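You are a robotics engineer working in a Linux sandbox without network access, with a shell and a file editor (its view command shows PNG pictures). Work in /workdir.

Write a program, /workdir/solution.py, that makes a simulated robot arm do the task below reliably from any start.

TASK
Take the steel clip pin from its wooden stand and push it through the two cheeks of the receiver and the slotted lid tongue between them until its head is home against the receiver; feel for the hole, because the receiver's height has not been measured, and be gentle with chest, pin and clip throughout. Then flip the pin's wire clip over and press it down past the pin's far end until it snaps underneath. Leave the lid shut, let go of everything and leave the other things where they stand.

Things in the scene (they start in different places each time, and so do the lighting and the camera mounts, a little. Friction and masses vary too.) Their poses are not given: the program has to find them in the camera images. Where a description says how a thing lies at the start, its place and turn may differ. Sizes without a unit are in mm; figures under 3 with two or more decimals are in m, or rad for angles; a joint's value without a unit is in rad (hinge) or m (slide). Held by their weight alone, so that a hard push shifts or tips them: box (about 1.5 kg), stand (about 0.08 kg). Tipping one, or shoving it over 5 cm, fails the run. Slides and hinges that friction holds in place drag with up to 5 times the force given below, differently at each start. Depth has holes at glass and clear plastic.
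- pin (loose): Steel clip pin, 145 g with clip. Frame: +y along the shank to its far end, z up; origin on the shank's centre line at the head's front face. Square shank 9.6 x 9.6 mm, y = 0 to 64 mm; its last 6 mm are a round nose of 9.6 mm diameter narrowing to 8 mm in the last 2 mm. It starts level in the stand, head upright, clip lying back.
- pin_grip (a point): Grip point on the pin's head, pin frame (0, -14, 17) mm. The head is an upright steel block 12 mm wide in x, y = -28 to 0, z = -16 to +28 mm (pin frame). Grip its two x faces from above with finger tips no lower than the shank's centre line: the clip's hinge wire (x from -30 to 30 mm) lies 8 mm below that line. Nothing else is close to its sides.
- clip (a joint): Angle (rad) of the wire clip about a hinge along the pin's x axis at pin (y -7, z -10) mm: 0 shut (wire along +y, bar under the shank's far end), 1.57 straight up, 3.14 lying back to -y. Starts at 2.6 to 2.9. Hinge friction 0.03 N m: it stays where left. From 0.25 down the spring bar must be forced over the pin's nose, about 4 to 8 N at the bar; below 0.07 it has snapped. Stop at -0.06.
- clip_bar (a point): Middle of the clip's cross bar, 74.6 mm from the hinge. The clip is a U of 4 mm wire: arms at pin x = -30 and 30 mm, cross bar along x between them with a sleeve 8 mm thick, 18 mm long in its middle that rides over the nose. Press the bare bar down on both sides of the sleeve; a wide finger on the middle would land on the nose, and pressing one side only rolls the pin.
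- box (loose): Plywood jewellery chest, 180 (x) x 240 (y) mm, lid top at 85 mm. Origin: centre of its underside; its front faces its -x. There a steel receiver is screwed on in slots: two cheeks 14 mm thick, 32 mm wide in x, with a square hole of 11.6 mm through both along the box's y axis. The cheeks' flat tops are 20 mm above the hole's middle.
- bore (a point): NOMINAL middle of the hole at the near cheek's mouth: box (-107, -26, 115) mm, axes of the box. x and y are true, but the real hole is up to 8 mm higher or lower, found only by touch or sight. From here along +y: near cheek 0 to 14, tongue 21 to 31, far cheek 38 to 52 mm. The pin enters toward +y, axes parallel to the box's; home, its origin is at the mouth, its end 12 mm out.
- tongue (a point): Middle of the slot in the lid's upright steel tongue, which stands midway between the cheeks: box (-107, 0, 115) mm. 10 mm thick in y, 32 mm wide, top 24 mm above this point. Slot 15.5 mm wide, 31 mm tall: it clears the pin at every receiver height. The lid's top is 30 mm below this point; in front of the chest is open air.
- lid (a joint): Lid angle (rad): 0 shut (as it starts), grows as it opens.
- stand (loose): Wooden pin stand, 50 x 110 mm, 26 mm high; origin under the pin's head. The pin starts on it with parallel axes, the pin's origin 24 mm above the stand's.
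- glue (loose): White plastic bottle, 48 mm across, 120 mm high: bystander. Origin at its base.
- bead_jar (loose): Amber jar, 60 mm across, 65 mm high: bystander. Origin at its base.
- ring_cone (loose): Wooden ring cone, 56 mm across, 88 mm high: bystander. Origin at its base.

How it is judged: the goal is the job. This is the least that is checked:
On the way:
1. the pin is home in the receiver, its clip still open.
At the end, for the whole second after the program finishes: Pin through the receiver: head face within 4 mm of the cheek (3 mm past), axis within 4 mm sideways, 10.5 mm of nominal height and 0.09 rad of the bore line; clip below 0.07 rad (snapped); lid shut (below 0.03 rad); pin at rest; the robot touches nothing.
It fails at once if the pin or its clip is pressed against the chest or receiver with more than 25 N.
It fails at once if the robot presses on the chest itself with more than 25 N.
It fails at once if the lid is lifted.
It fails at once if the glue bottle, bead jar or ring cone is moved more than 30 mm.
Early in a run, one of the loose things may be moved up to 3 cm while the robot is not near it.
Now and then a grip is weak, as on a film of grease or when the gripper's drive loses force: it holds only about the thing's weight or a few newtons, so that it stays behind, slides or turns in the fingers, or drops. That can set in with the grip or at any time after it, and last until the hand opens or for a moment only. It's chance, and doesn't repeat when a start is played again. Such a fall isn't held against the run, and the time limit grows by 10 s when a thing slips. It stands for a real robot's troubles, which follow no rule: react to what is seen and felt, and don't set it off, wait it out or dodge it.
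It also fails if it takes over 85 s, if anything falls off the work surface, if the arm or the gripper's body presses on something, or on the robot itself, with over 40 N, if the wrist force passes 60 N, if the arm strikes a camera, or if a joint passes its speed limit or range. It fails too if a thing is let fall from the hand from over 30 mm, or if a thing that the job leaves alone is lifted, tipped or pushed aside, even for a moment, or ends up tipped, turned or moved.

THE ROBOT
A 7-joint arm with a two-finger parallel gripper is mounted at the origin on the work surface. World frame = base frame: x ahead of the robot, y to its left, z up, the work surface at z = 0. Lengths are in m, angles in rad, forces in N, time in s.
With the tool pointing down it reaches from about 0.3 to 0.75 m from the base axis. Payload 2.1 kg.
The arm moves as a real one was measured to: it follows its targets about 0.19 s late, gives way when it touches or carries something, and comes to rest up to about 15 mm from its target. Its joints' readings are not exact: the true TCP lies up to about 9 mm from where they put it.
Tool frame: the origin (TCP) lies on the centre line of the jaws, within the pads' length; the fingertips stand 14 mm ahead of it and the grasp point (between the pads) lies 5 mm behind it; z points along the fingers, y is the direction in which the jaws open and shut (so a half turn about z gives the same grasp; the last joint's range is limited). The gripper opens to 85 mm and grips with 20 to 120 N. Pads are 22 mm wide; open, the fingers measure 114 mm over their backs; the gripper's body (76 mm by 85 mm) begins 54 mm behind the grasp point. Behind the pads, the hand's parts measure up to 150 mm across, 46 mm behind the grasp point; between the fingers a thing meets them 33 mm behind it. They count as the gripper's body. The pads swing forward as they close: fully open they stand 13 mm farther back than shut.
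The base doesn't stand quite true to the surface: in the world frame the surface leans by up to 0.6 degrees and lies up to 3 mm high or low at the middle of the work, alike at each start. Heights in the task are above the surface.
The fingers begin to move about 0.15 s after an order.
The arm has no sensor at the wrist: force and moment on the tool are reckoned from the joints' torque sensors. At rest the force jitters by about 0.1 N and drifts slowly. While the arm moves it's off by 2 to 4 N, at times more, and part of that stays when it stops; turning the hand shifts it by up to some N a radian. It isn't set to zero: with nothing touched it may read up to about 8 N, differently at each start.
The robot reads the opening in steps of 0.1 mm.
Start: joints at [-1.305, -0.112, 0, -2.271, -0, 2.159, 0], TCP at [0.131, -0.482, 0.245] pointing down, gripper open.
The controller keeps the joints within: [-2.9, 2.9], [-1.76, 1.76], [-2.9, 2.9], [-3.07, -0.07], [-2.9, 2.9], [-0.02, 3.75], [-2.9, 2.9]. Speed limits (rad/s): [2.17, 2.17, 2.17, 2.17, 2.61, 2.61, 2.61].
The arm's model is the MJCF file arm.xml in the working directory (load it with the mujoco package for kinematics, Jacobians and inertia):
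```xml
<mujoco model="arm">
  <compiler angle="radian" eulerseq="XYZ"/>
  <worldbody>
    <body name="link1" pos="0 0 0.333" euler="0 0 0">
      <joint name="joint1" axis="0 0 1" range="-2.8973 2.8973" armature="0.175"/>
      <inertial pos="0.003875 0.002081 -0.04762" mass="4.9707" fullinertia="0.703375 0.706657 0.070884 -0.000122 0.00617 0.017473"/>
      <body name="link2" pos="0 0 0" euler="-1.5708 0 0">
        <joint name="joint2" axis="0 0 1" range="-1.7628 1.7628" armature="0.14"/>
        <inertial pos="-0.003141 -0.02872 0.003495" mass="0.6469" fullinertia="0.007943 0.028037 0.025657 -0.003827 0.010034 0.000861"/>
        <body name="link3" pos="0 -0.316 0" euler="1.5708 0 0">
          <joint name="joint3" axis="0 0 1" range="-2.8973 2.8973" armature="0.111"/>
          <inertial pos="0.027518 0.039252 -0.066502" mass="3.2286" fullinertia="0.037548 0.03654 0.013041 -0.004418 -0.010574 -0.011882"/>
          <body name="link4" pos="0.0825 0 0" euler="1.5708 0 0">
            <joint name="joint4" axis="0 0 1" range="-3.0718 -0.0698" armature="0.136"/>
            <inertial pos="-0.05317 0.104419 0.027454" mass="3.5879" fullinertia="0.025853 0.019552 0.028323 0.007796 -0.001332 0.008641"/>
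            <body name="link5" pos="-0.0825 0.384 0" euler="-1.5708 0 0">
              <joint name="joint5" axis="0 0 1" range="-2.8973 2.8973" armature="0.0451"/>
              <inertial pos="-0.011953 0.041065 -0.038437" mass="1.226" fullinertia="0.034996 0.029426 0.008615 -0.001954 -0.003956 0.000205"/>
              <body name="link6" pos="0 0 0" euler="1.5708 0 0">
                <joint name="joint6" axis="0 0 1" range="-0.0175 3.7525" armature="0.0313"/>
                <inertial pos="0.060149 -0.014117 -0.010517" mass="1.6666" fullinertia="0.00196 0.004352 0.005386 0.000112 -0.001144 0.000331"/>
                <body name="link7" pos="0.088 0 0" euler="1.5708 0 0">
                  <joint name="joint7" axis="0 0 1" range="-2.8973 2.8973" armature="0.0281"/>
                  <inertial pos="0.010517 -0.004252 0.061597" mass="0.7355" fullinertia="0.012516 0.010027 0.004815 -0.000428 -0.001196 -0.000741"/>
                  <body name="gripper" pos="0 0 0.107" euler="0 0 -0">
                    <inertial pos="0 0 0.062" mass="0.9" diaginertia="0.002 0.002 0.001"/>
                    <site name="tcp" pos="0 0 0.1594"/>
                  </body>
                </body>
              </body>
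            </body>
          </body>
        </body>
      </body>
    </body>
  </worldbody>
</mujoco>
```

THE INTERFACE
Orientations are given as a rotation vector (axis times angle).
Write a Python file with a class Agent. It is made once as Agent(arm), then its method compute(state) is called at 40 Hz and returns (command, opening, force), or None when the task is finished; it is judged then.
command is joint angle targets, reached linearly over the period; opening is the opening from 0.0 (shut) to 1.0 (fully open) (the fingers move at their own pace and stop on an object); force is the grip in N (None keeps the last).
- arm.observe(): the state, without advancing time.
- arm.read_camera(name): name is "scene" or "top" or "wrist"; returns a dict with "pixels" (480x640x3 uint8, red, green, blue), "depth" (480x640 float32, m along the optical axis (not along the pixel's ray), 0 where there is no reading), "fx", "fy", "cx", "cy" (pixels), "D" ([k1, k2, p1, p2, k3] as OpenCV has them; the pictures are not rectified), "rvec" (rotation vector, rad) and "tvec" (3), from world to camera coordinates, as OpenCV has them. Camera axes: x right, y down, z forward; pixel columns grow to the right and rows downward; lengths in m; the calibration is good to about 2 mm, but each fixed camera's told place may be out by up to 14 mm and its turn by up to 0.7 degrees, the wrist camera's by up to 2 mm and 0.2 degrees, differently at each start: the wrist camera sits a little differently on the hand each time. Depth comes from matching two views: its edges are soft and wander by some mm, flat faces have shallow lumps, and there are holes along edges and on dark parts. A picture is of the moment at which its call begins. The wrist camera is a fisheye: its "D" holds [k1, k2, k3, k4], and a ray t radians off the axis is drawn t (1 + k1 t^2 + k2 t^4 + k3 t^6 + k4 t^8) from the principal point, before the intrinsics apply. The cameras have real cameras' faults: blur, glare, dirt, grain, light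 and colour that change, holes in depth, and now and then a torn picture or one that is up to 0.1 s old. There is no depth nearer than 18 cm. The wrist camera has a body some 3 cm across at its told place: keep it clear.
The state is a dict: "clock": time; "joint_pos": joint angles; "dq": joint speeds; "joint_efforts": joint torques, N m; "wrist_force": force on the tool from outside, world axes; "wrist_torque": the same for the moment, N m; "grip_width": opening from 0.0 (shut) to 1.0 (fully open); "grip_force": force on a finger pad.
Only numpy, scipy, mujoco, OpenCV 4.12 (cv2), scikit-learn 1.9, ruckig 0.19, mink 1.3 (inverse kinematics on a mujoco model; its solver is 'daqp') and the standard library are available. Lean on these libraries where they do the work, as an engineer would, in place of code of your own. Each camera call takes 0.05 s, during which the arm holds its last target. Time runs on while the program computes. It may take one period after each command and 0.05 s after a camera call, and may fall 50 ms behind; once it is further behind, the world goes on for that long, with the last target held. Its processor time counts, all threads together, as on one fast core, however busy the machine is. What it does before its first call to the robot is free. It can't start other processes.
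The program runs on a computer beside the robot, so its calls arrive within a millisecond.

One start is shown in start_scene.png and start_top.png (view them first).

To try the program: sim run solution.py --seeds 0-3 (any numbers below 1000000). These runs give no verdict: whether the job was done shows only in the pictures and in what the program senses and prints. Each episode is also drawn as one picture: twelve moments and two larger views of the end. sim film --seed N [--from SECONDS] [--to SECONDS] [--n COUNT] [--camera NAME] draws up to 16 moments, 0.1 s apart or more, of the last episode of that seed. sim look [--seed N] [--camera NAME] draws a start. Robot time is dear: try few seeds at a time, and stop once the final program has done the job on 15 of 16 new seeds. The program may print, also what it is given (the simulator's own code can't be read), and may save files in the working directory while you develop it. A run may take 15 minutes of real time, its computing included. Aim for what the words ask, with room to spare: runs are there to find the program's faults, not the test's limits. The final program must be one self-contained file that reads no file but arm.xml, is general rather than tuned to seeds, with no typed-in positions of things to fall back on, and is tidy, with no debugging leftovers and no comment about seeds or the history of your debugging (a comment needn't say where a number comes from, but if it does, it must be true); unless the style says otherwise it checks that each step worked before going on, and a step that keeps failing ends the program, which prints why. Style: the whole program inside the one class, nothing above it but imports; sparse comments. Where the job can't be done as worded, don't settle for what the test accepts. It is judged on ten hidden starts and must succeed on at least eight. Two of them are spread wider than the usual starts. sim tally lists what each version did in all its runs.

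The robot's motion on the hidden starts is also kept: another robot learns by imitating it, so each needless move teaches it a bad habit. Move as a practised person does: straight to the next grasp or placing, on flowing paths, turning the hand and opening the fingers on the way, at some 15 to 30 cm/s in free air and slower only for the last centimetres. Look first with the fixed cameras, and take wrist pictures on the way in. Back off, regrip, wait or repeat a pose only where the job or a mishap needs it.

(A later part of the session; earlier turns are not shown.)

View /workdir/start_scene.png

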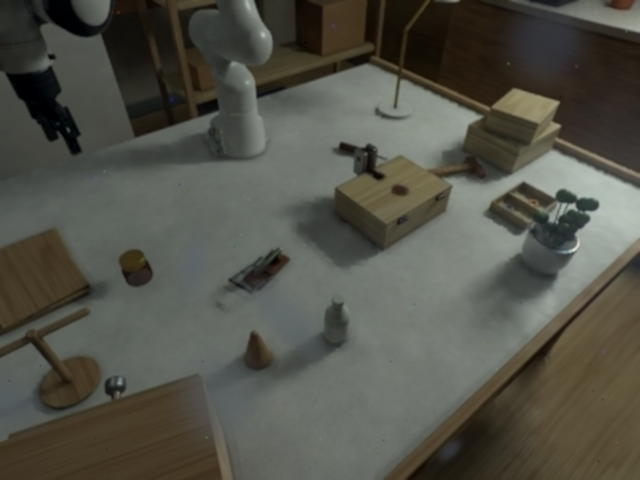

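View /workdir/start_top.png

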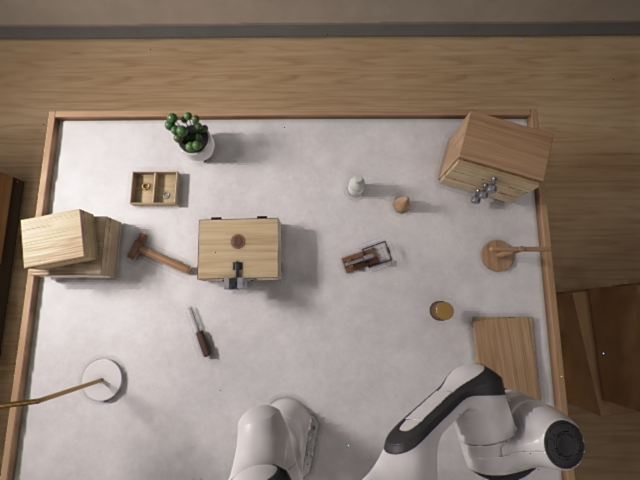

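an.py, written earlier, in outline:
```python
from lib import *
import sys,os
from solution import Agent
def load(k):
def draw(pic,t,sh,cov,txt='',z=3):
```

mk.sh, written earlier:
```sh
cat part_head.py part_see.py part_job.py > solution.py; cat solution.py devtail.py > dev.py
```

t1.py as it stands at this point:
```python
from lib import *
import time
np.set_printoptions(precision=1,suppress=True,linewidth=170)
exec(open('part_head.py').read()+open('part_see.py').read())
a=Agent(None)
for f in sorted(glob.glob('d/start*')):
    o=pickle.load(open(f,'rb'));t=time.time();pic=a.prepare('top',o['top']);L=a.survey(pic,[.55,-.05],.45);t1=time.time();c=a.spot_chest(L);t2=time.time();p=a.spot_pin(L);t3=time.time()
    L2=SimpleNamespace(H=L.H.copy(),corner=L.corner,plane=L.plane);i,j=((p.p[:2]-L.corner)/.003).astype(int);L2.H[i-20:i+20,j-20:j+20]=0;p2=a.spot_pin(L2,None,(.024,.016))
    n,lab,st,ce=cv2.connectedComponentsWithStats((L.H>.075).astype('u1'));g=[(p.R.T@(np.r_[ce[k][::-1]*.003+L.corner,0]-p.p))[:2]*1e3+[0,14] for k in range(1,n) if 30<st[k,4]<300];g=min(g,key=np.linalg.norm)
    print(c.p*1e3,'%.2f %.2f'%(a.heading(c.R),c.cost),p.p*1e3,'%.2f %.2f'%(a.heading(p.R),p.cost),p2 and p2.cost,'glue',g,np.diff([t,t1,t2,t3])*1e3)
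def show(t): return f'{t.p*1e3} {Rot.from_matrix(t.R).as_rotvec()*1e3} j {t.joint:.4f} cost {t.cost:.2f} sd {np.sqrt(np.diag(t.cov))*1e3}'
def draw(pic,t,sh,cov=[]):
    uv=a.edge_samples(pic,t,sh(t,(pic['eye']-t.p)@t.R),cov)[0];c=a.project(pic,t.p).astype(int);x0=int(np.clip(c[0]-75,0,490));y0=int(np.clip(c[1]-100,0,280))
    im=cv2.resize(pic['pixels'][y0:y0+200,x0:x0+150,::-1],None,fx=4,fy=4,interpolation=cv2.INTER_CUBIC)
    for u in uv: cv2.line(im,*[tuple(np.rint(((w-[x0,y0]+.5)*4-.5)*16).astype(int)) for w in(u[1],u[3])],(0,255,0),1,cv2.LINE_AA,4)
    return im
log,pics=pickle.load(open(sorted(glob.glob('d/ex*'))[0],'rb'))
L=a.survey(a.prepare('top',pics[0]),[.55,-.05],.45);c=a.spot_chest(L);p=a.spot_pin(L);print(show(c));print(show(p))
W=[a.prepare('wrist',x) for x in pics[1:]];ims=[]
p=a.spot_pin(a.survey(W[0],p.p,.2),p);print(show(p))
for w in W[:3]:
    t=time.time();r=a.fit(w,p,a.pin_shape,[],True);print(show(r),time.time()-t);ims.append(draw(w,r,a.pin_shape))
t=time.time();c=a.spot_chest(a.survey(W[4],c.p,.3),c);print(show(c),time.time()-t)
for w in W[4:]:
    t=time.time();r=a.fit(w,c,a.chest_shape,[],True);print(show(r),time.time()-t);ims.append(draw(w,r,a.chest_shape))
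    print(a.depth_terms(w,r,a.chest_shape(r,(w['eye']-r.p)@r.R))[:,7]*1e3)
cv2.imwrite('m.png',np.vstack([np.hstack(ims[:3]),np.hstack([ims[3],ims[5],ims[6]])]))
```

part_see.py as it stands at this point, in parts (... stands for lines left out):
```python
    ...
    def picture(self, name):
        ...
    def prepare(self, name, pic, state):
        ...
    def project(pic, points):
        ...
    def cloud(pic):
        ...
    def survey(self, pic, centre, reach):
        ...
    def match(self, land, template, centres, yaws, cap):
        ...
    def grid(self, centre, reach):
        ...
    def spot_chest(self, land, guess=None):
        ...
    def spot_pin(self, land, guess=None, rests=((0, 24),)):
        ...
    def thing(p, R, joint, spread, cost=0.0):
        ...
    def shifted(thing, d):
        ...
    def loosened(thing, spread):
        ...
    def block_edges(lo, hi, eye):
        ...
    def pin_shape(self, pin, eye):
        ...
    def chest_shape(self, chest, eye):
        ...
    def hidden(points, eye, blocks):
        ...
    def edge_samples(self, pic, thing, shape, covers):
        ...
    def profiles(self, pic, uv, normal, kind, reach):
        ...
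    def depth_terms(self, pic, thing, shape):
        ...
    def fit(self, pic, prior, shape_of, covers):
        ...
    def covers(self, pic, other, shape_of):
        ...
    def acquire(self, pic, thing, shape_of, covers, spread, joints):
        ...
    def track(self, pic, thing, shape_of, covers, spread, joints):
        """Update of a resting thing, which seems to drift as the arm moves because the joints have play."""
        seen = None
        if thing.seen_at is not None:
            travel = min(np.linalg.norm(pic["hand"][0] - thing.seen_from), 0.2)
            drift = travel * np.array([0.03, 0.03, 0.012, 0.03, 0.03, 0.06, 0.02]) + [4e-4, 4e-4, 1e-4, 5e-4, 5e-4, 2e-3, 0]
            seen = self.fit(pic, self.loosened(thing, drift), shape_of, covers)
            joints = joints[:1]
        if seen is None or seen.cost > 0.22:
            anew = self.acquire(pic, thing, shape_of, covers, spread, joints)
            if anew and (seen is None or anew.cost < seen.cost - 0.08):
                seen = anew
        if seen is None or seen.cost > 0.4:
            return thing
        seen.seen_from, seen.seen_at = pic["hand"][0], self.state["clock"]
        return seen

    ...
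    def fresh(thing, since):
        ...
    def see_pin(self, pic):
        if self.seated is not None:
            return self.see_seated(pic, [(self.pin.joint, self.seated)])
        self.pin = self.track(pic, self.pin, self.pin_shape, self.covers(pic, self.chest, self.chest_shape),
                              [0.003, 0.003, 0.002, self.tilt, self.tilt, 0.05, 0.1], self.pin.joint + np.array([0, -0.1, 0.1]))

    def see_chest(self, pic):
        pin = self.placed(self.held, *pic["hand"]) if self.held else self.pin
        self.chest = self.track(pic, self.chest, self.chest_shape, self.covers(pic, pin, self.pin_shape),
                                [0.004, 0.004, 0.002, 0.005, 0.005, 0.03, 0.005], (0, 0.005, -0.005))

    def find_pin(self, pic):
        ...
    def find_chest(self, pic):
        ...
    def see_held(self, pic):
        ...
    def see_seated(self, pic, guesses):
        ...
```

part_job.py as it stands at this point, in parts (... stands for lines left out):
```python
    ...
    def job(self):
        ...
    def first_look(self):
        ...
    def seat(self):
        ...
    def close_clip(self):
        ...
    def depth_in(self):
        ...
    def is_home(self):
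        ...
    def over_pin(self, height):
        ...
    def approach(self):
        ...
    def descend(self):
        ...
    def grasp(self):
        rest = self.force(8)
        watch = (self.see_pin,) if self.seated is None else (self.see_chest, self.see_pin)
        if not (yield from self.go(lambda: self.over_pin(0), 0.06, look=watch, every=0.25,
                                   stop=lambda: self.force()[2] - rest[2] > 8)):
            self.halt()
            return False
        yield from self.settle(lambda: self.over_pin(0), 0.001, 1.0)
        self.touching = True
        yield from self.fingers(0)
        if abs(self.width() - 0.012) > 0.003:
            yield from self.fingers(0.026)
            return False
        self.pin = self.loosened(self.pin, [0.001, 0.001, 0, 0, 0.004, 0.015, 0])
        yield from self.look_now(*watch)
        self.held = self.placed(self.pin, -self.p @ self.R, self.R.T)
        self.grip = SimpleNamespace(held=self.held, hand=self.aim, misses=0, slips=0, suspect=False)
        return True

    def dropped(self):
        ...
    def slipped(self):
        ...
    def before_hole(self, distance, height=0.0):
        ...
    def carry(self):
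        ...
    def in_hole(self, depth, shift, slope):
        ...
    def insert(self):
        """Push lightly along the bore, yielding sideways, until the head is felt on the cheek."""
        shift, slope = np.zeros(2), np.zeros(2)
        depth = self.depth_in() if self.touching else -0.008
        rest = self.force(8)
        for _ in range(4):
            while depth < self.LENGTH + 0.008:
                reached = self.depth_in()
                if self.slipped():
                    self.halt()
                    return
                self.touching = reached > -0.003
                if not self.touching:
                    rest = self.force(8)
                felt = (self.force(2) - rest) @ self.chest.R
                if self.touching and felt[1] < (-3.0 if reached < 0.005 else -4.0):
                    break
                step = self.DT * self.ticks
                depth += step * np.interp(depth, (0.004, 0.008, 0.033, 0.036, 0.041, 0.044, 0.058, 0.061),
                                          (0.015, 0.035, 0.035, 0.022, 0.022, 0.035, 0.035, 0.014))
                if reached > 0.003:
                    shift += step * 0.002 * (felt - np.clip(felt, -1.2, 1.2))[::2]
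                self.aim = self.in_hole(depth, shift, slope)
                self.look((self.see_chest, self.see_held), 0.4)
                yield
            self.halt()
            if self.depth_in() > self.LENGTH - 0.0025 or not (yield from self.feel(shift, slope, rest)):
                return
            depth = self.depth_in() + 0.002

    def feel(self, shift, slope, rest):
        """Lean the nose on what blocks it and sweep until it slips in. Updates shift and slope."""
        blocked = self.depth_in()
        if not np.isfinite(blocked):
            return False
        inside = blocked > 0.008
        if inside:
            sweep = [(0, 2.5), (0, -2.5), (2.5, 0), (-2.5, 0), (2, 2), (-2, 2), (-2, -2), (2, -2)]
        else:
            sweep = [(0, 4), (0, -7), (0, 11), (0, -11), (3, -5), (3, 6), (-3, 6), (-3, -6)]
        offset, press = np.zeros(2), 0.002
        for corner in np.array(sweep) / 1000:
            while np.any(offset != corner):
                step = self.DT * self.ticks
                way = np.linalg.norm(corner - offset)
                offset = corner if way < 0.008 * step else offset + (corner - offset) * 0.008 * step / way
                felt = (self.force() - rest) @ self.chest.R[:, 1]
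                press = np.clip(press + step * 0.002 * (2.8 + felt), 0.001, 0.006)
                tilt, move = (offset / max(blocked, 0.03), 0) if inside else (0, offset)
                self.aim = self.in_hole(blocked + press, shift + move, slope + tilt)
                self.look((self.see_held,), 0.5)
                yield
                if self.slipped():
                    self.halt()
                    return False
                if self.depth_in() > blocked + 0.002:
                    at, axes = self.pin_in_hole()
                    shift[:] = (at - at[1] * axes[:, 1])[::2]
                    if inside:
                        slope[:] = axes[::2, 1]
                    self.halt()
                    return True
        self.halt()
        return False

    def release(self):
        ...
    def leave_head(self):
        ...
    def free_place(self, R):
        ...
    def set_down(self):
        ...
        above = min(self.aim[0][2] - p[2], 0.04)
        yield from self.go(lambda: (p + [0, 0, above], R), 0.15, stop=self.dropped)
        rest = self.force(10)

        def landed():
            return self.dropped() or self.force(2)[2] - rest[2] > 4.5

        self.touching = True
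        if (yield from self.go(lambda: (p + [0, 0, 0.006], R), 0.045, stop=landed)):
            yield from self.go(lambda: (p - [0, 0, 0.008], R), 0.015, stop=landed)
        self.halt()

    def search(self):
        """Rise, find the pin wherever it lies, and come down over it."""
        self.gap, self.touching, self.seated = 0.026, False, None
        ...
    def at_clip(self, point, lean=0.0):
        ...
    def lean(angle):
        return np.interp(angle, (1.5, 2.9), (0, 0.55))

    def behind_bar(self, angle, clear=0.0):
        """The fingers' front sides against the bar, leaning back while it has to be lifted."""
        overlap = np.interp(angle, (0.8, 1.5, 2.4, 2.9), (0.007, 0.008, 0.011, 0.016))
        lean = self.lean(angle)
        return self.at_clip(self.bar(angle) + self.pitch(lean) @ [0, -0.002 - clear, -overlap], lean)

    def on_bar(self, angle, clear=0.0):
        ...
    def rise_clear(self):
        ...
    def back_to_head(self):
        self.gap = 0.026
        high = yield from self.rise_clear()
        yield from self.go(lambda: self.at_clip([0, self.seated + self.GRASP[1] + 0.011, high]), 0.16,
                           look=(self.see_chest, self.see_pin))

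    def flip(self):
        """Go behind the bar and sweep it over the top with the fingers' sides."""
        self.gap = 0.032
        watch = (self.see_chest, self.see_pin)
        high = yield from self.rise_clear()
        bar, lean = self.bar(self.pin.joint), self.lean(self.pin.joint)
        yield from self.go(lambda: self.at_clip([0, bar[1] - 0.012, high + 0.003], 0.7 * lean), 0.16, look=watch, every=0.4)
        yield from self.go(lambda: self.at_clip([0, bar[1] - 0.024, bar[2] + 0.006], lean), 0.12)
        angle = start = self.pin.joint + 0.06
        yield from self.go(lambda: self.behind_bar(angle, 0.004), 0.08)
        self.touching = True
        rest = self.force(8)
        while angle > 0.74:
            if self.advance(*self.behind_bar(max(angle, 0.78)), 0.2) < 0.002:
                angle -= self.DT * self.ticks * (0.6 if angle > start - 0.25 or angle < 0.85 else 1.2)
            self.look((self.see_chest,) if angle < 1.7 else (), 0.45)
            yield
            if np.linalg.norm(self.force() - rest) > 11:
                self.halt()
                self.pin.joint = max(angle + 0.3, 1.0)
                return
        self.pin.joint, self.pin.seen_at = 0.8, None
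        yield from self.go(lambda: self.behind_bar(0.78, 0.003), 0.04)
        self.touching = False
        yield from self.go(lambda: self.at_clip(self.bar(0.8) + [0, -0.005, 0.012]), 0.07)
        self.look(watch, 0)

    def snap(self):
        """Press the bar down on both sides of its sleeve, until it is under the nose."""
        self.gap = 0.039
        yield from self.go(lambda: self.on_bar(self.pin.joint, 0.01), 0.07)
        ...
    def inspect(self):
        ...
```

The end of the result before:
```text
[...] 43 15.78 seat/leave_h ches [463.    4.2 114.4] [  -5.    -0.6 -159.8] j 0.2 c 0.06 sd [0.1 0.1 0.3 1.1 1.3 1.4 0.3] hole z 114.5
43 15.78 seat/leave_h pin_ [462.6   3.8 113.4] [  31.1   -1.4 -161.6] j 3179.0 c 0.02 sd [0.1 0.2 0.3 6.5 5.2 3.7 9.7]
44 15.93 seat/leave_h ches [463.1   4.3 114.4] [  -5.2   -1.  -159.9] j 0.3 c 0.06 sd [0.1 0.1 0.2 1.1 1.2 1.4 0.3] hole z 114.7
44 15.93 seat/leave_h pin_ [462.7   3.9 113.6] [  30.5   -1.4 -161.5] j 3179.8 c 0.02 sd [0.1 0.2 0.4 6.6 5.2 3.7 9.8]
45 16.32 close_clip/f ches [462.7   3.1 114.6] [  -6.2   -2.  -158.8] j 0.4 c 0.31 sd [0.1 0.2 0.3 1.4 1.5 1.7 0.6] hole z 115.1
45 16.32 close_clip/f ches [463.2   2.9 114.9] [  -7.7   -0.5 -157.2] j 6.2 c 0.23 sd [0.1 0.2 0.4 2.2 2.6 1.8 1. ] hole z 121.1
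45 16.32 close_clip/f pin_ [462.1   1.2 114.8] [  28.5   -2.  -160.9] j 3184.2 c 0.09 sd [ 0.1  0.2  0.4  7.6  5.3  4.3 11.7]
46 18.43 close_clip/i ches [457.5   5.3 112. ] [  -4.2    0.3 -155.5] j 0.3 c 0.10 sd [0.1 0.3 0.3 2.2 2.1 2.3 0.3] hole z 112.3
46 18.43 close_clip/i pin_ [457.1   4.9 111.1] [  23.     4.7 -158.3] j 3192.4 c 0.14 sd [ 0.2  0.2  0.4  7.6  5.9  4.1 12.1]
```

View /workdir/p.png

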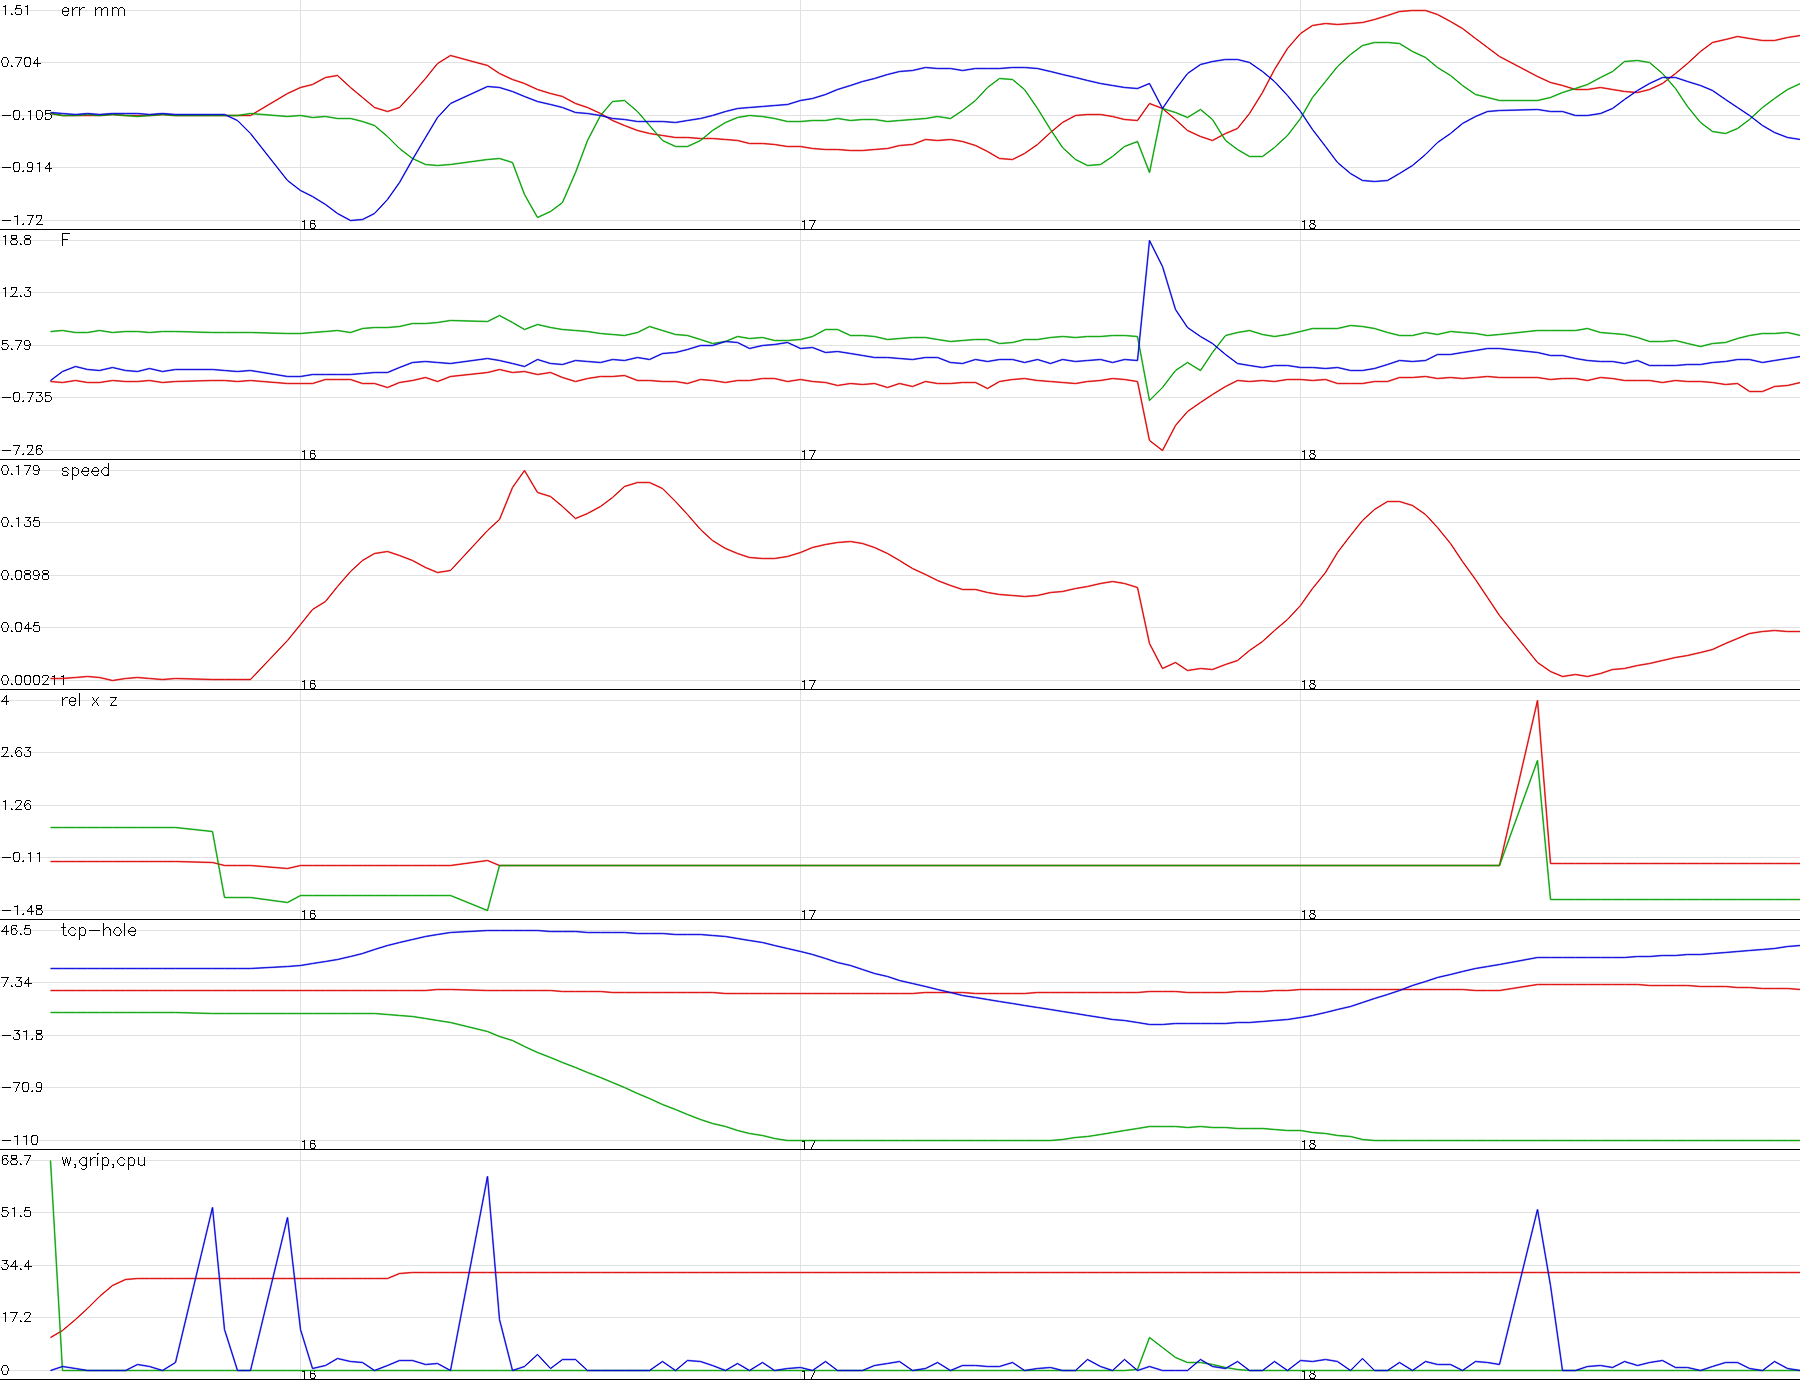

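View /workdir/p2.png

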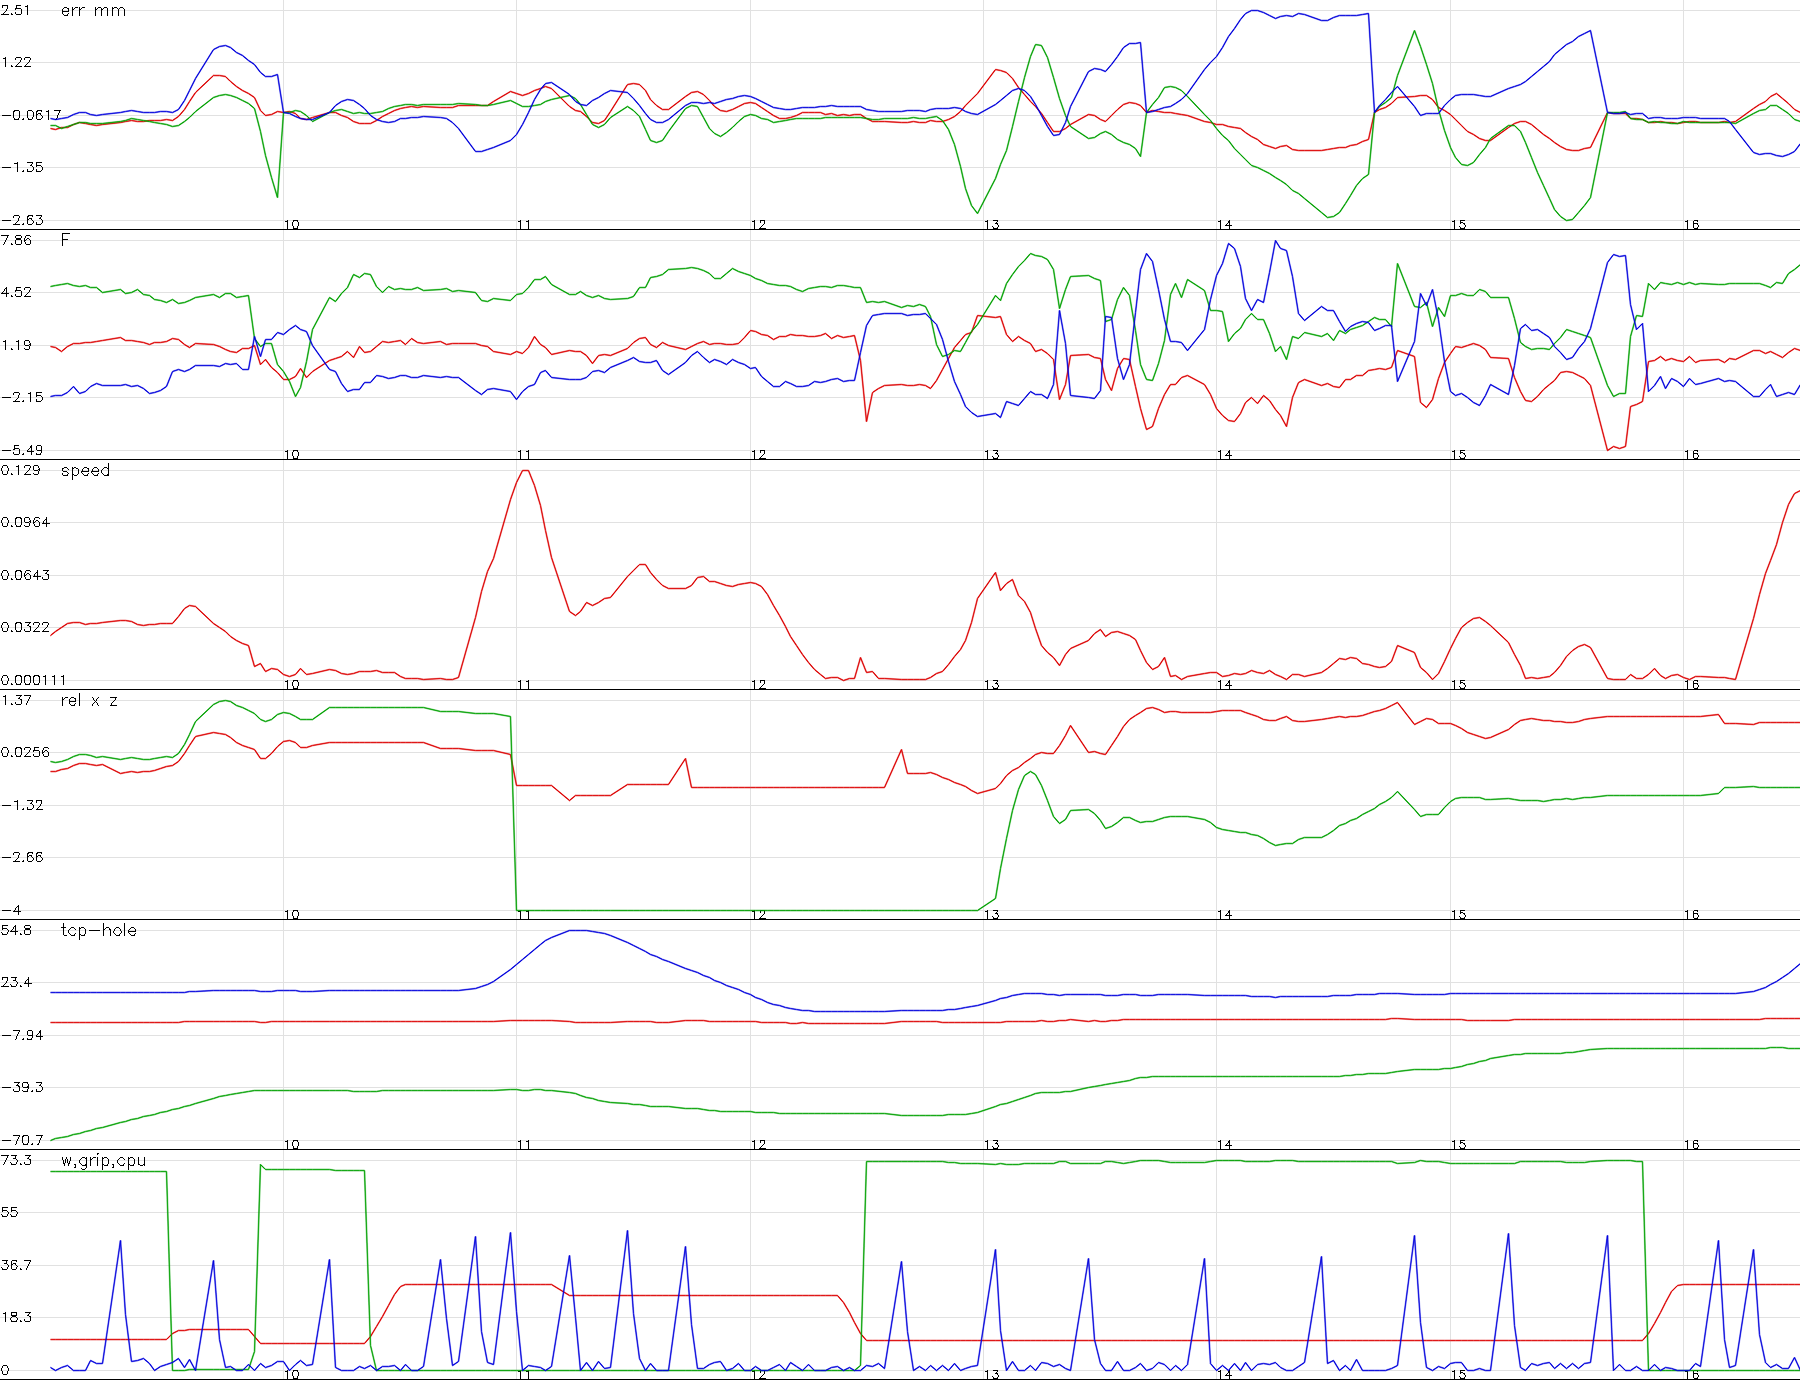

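```bash
cd /workdir; python - <<'E'
from an import *
S=[]
for k,t0,t1 in(('93338711766',11.5,16.3),('71737280029',11,15.5)):
    log=load(k)[0];L=[l for l in log if t0<l['st']['clock']<t1];t=np.array([l['st']['clock'] for l in L]);R=L[-1]['chest'].R
    F=np.array([l['st']['wrist_force'] for l in L]);M=np.array([l['st']['wrist_torque'] for l in L]);F-=F[-4:].mean(0);M-=M[-4:].mean(0)
    P=np.array([fk(l['st']['joint_pos'])[0] for l in L]);c=L[-1]['chest'].p+R@[0,.026,L[-1]['chest'].joint]
    S+=[('F',t,F@R),('M',t,M@R),('M mid if about tcp',t,(M+np.cross(P-c,F))@R)]
plot(S,'p.png',h=230)
E
```

View /workdir/p.png

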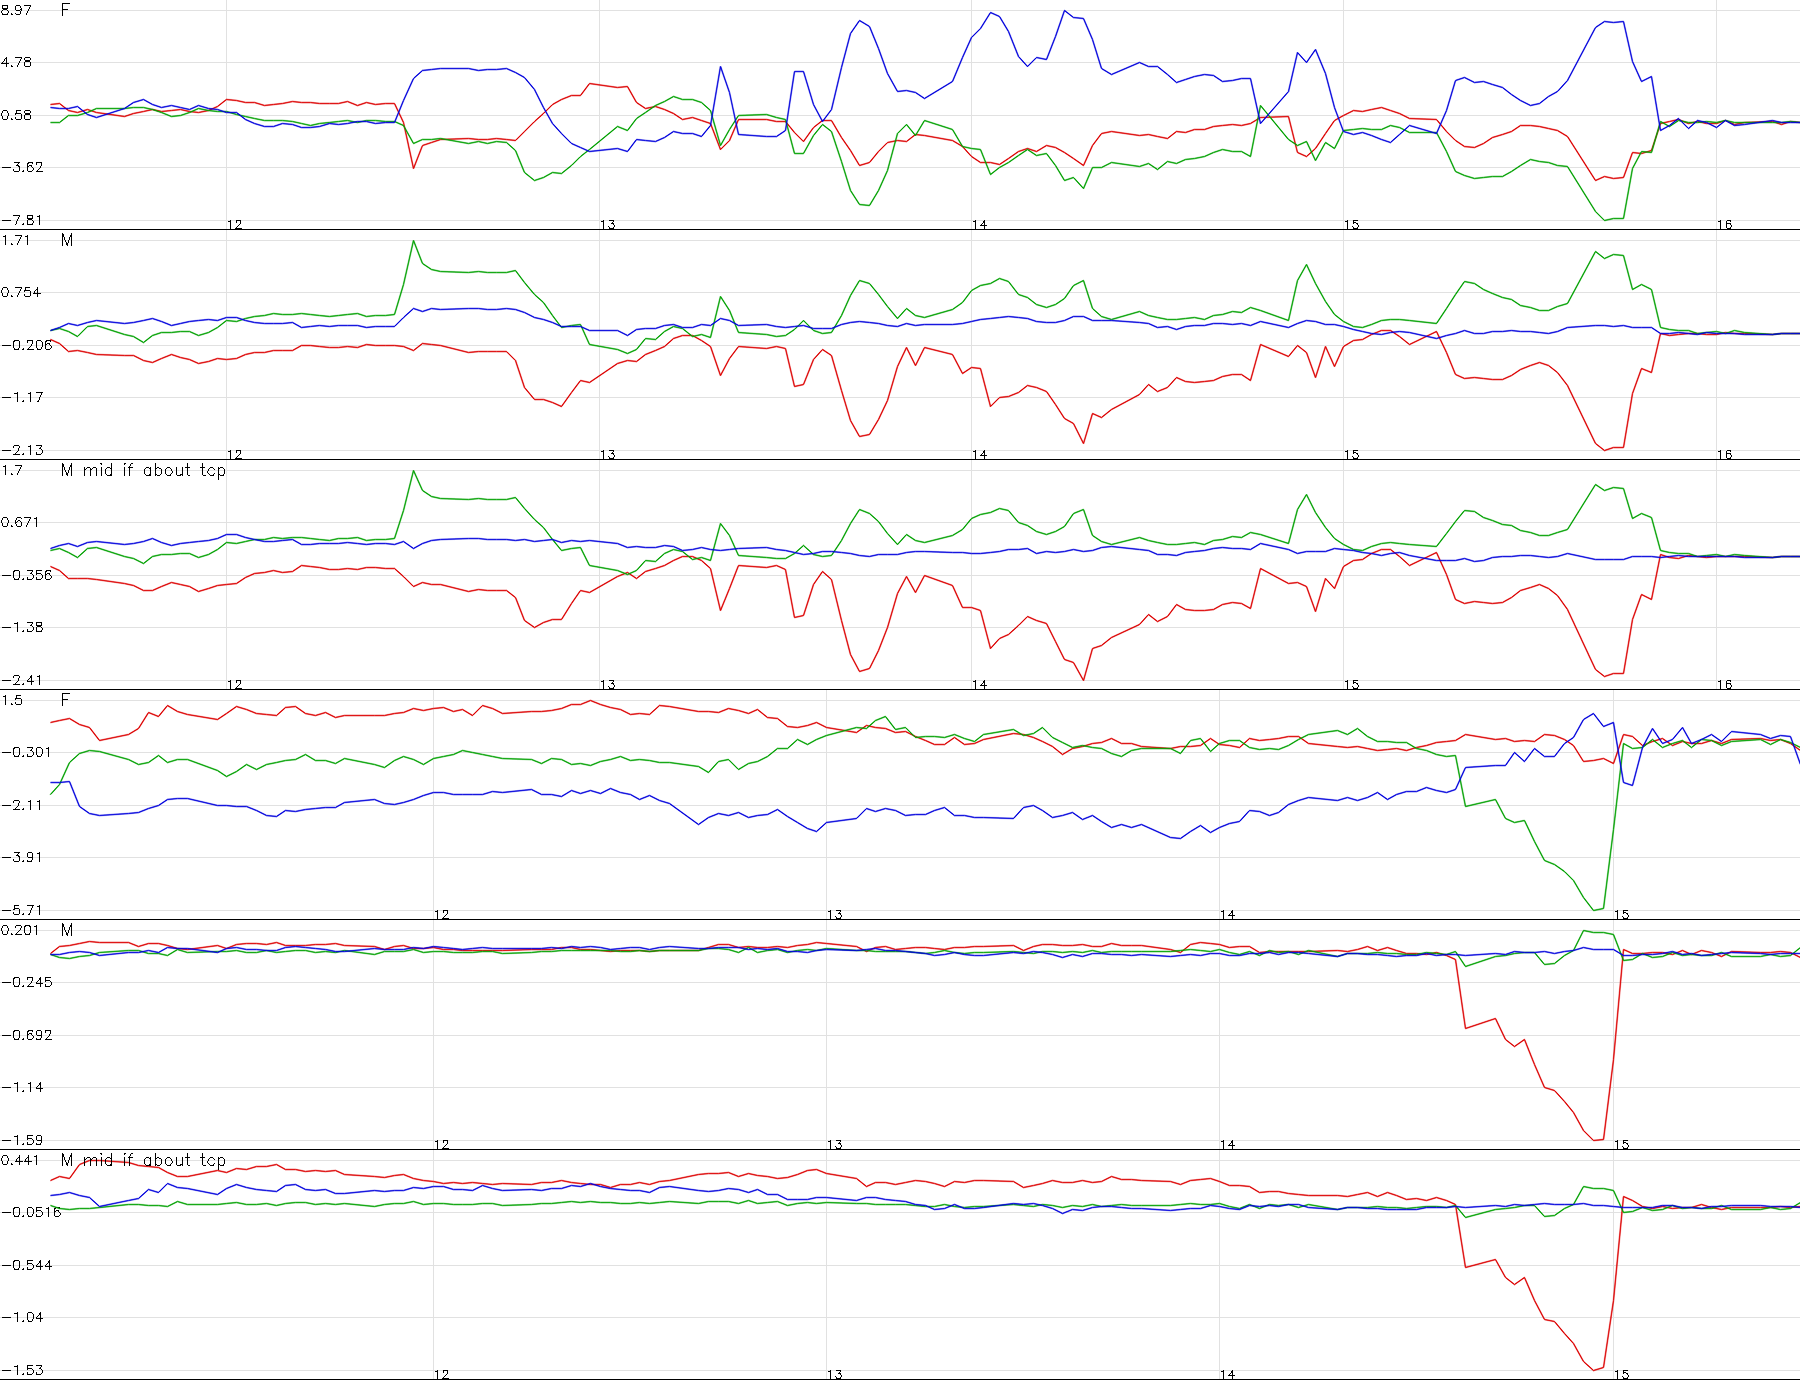

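```bash
cd /workdir; python - <<'E'
def rep(a,b):
    global s
    assert a in s,a
    s=s.replace(a,b)
s=open('part_see.py').read()
rep('''        if seen is None or seen.cost > 0.22:
            anew = self.acquire(pic, thing, shape_of, covers, spread, joints)
            if anew and (seen is None or anew.cost < seen.cost - 0.08):
                seen = anew
''','''        if seen is None or seen.cost > 0.22:
            anew = self.acquire(pic, thing, shape_of, covers, spread, joints)
            # One poor picture, perhaps torn, is not enough to overturn a good estimate.
            if anew and (seen is None or anew.cost < seen.cost - 0.08 and (anew.cost < 0.16 or thing.cost > 0.22)):
                seen = anew
''')
rep('''        self.chest = self.track(pic, self.chest, self.chest_shape, self.covers(pic, pin, self.pin_shape),
                                [0.004, 0.004, 0.002, 0.005, 0.005, 0.03, 0.005], (0, 0.005, -0.005))''','''        doubt, heights = (0.005, (0, 0.005, -0.005)) if self.seated is None else (0.0005, (self.chest.joint,))
        self.chest = self.track(pic, self.chest, self.chest_shape, self.covers(pic, pin, self.pin_shape),
                                [0.004, 0.004, 0.002, 0.005, 0.005, 0.03, doubt], heights)''')
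rep("(0.25, 0.6, 1.0, 1.4, 1.8, 2.2, 2.7)","(0.25, 0.6, 1.0, 1.4, 1.8, 2.2, 2.6, 3.0)")
rep("self.pin.joint + np.array([0, -0.1, 0.1])","self.pin.joint + np.array([0, 0.15, -0.15, 0.35])")
open('part_see.py','w').write(s)
s=open('part_job.py').read()
rep('''        self.touching = True
        yield from self.fingers(0)
''','''        rest = self.force(4) - [0, 0, self.PIN_WEIGHT]
        self.touching = True
        yield from self.fingers(0)
''')
rep("hand=self.aim, misses","hand=self.aim, rest=rest, misses")
rep('''        depth = self.depth_in() if self.touching else -0.008
        rest = self.force(8)
''','''        depth, rest = -0.008, self.force(8)
        if self.touching:
            depth, rest = self.depth_in(), self.grip.rest
            yield from self.go(lambda: self.in_hole(depth, shift, slope), 0.02)
''')
rep('''                depth += step * np.interp(depth, (0.004, 0.008, 0.033, 0.036, 0.041, 0.044, 0.058, 0.061),
                                          (0.015, 0.035, 0.035, 0.022, 0.022, 0.035, 0.035, 0.014))
                if reached > 0.003:
                    shift += step * 0.002 * (felt - np.clip(felt, -1.2, 1.2))[::2]
''','''                speed = np.interp(depth, (0.004, 0.008, 0.033, 0.036, 0.041, 0.044, 0.058, 0.061),
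                                  (0.015, 0.035, 0.035, 0.022, 0.022, 0.035, 0.035, 0.014))
                depth += step * speed * np.interp(np.linalg.norm(felt[::2]), (3, 6), (1, 0.2))
                if reached > 0.003:
                    shift += step * 0.002 * (felt - np.clip(felt, -1.2, 1.2))[::2]
''')
rep('''                felt = (self.force() - rest) @ self.chest.R[:, 1]
                press = np.clip(press + step * 0.002 * (2.8 + felt), 0.001, 0.006)
''','''                felt = (self.force() - rest) @ self.chest.R
                if felt[::2] @ (offset - corner) > 4 * way:
                    break
                press = np.clip(press + step * 0.002 * (2.8 + felt[1]), 0.001, 0.006)
''')
rep("np.interp(angle, (1.5, 2.9), (0, 0.55))","np.interp(angle, (1.5, 2.9, 3.25), (0, 0.55, 0.85))")
rep('''        lean = self.lean(angle)
        return self.at_clip(self.bar(angle) + self.pitch(lean) @ [0, -0.002 - clear, -overlap], lean)''','''        lean, radius = self.lean(angle), 0.004 if self.gap < 0.018 else 0.002
        return self.at_clip(self.bar(angle) + self.pitch(lean) @ [0, -radius - clear, -overlap], lean)''')
i=s.index('        self.gap = 0.032\n        watch');j=s.index('        self.pin.joint, self.pin.seen_at = 0.8, None')
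s=s[:i]+'''        high = yield from self.rise_clear()
        bar, lean = self.bar(self.pin.joint), self.lean(self.pin.joint)
        yield from self.go(lambda: self.at_clip([0, bar[1] - 0.012, high + 0.003], 0.7 * lean), 0.16,
                           look=(self.see_chest, self.see_pin), every=0.4)
        # Nearly shut, the fingers can dip below the lid's level in front of the chest.
        self.gap = 0.003
        yield from self.go(lambda: self.at_clip([0, bar[1] - 0.026, bar[2] + 0.006], lean), 0.12,
                           look=(self.see_chest,), every=0.4)
        rest = self.force(8)

        def jammed():
            return np.linalg.norm(self.force(2) - rest) > 10

        angle = start = self.pin.joint + 0.07
        yield from self.go(lambda: self.behind_bar(angle, 0.004), 0.08, stop=jammed)
        self.touching = True
        while angle > 0.74:
            if jammed():
                self.halt()
                self.pin.joint = min(angle + 0.3, self.pin.joint)
                return False
            if angle < 2.0:
                self.gap = 0.032
            if self.advance(*self.behind_bar(max(angle, 0.78)), 0.2) < 0.002:
                angle -= self.DT * self.ticks * (0.6 if angle > start - 0.25 or angle < 0.85 else 1.2)
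            self.look((self.see_chest,) if angle < 1.7 else (), 0.45)
            yield
'''+s[j:]
open('part_job.py','w').write(s)
E
sh mk.sh
cat > mkf.sh <<'E'
mkf(){ (cat dev.py; sed "s/WHEN/$2/;s/SPAN/$3/;s/OPEN/$4/" faulttail.py) > $1; }
mkf f_drop.py "s.held and -.2<s.pin_in_hole()[0][1]<-.15 and s.p[2]>.16" .35 15
mkf f_stay.py "s.held" .75 14
mkf f_part.py "s.held and s.depth_in()>.02" .3 14
mkf f_mouth.py "s.held and s.depth_in()>-.004" .3 14
E
sh mkf.sh; rm d/r_* d/p_*; sim run f_drop.py --seeds 10-11; sim run f_part.py --seeds 12;  sim run f_mouth.py --seeds 13
```

```text
seed 10: ran (29.7 s, 0.12 s of it while the program computed)
  peaks (forces smoothed over 0.04 s; joint_speed as a share of its limit): {'wrist_N': 4.58, 'joint_speed': 0.55}
  printed:
    fault at 5.3
    d/r_34630375675.pkl  first_look@0.0 approach@0.1 approach/descend@1.6 seat/grasp@2.0 seat/carry@3.4 seat/release@5.9 seat/search@6.3 seat/search/descend@7.3 seat/grasp@7.8 seat/carry@9.2 seat/set_down@9.7 seat/release@9.8 seat/search@10.3 seat/search/descend@11.3 seat/grasp@11.8 seat/carry@13.2 seat/insert@15.9 seat/release@19.2 seat/leave_head@19.6 close_clip/flip@19.9 close_clip/snap@24.5 close_clip/inspect@27.5 @28.3
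    end: pin [-0.3  0.2 -0.2] [31.7  1.6  1.3] clip -0.081 cost 0.07 dz -0.0 | at home [array([ 0. ,  0.1, -0.1])] slips 1 misses 1 mingrip 0 worst cost {'pin_shape': 0.2, 'chest_shape': 0.16}
seed 11: ran (7.3 s)
  peaks (forces smoothed over 0.04 s; joint_speed as a share of its limit): {'wrist_N': 3.75, 'joint_speed': 0.37}
  printed:
    fault at 5.65
    Stopped: there is no room to put the slipping pin down
    d/r_35087162522.pkl  first_look@0.0 approach@0.1 approach/descend@1.9 seat/grasp@2.4 seat/carry@3.8 @6.0
    end: pin [   0.6 -163.4   33.9] [43.7 10.3 10.5] clip 2.682 cost 0.06 dz 8.2 | at home [] slips 1 misses 0 mingrip 0 worst cost {'pin_shape': 0.17, 'chest_shape': 0.15}
seed 10 drawn, picture: /workdir/pics/film_33_10.png
seed 11 drawn, picture: /workdir/pics/film_33_11.png
2 run
seed 12: ran (26.26 s, 0.16 s of it while the program computed)
  peaks (forces smoothed over 0.04 s; joint_speed as a share of its limit): {'wrist_N': 7.1, 'joint_speed': 0.53}
  printed:
    fault at 9.225
    d/r_49106346031.pkl  first_look@0.0 approach@0.1 approach/descend@1.6 seat/grasp@2.0 seat/carry@3.4 seat/insert@7.6 seat/insert/feel@9.8 seat/release@10.5 seat/leave_head@10.9 seat/leave_head/inspect@11.2 seat/back_to_head@12.0 seat/grasp@12.3 seat/insert@13.9 seat/release@16.4 seat/leave_head@16.8 close_clip/flip@17.1 close_clip/snap@20.9 close_clip/inspect@24.0 @24.8
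    end: pin [-0.8  0.4  0.3] [38.1  4.2  1.2] clip -0.040 cost 0.10 dz -2.2 | at home [array([-0.2,  0.1, -0.1])] slips 1 misses 2 mingrip 0 worst cost {'pin_shape': 0.44, 'chest_shape': 0.2}
seed 12 drawn, picture: /workdir/pics/film_34_12.png
1 run
seed 13: ran (29.92 s, 0.49 s of it while the program computed)
  peaks (forces smoothed over 0.04 s; joint_speed as a share of its limit): {'wrist_N': 12.27, 'joint_speed': 0.46}
  printed:
    fault at 7.8
    Stopped: the pin lies turned further than the wrist can follow
    d/r_77579202109.pkl  first_look@0.0 approach@0.1 approach/descend@1.9 seat/grasp@2.5 seat/carry@3.9 seat/insert@7.2 seat/insert/feel@8.4 seat/set_down@8.8 seat/release@11.7 seat/search@12.1 seat/search/descend@13.2 seat/grasp@13.7 seat/carry@15.1 seat/insert@17.8 seat/release@21.2 seat/leave_head@21.6 close_clip/flip@21.9 close_clip/inspect@25.9 close_clip/inspect/search@28.0 @28.4
    end: pin [-0.6  1.4 -1.6] [37.4 -2.2  7.9] clip 0.800 cost 0.12 dz -7.0 | at home [array([-0.3,  0.1, -0.2])] slips 1 misses 2 mingrip 0 worst cost {'pin_shape': 0.77, 'chest_shape': 0.16}
seed 13 drawn, picture: /workdir/pics/film_35_13.png
1 run
```

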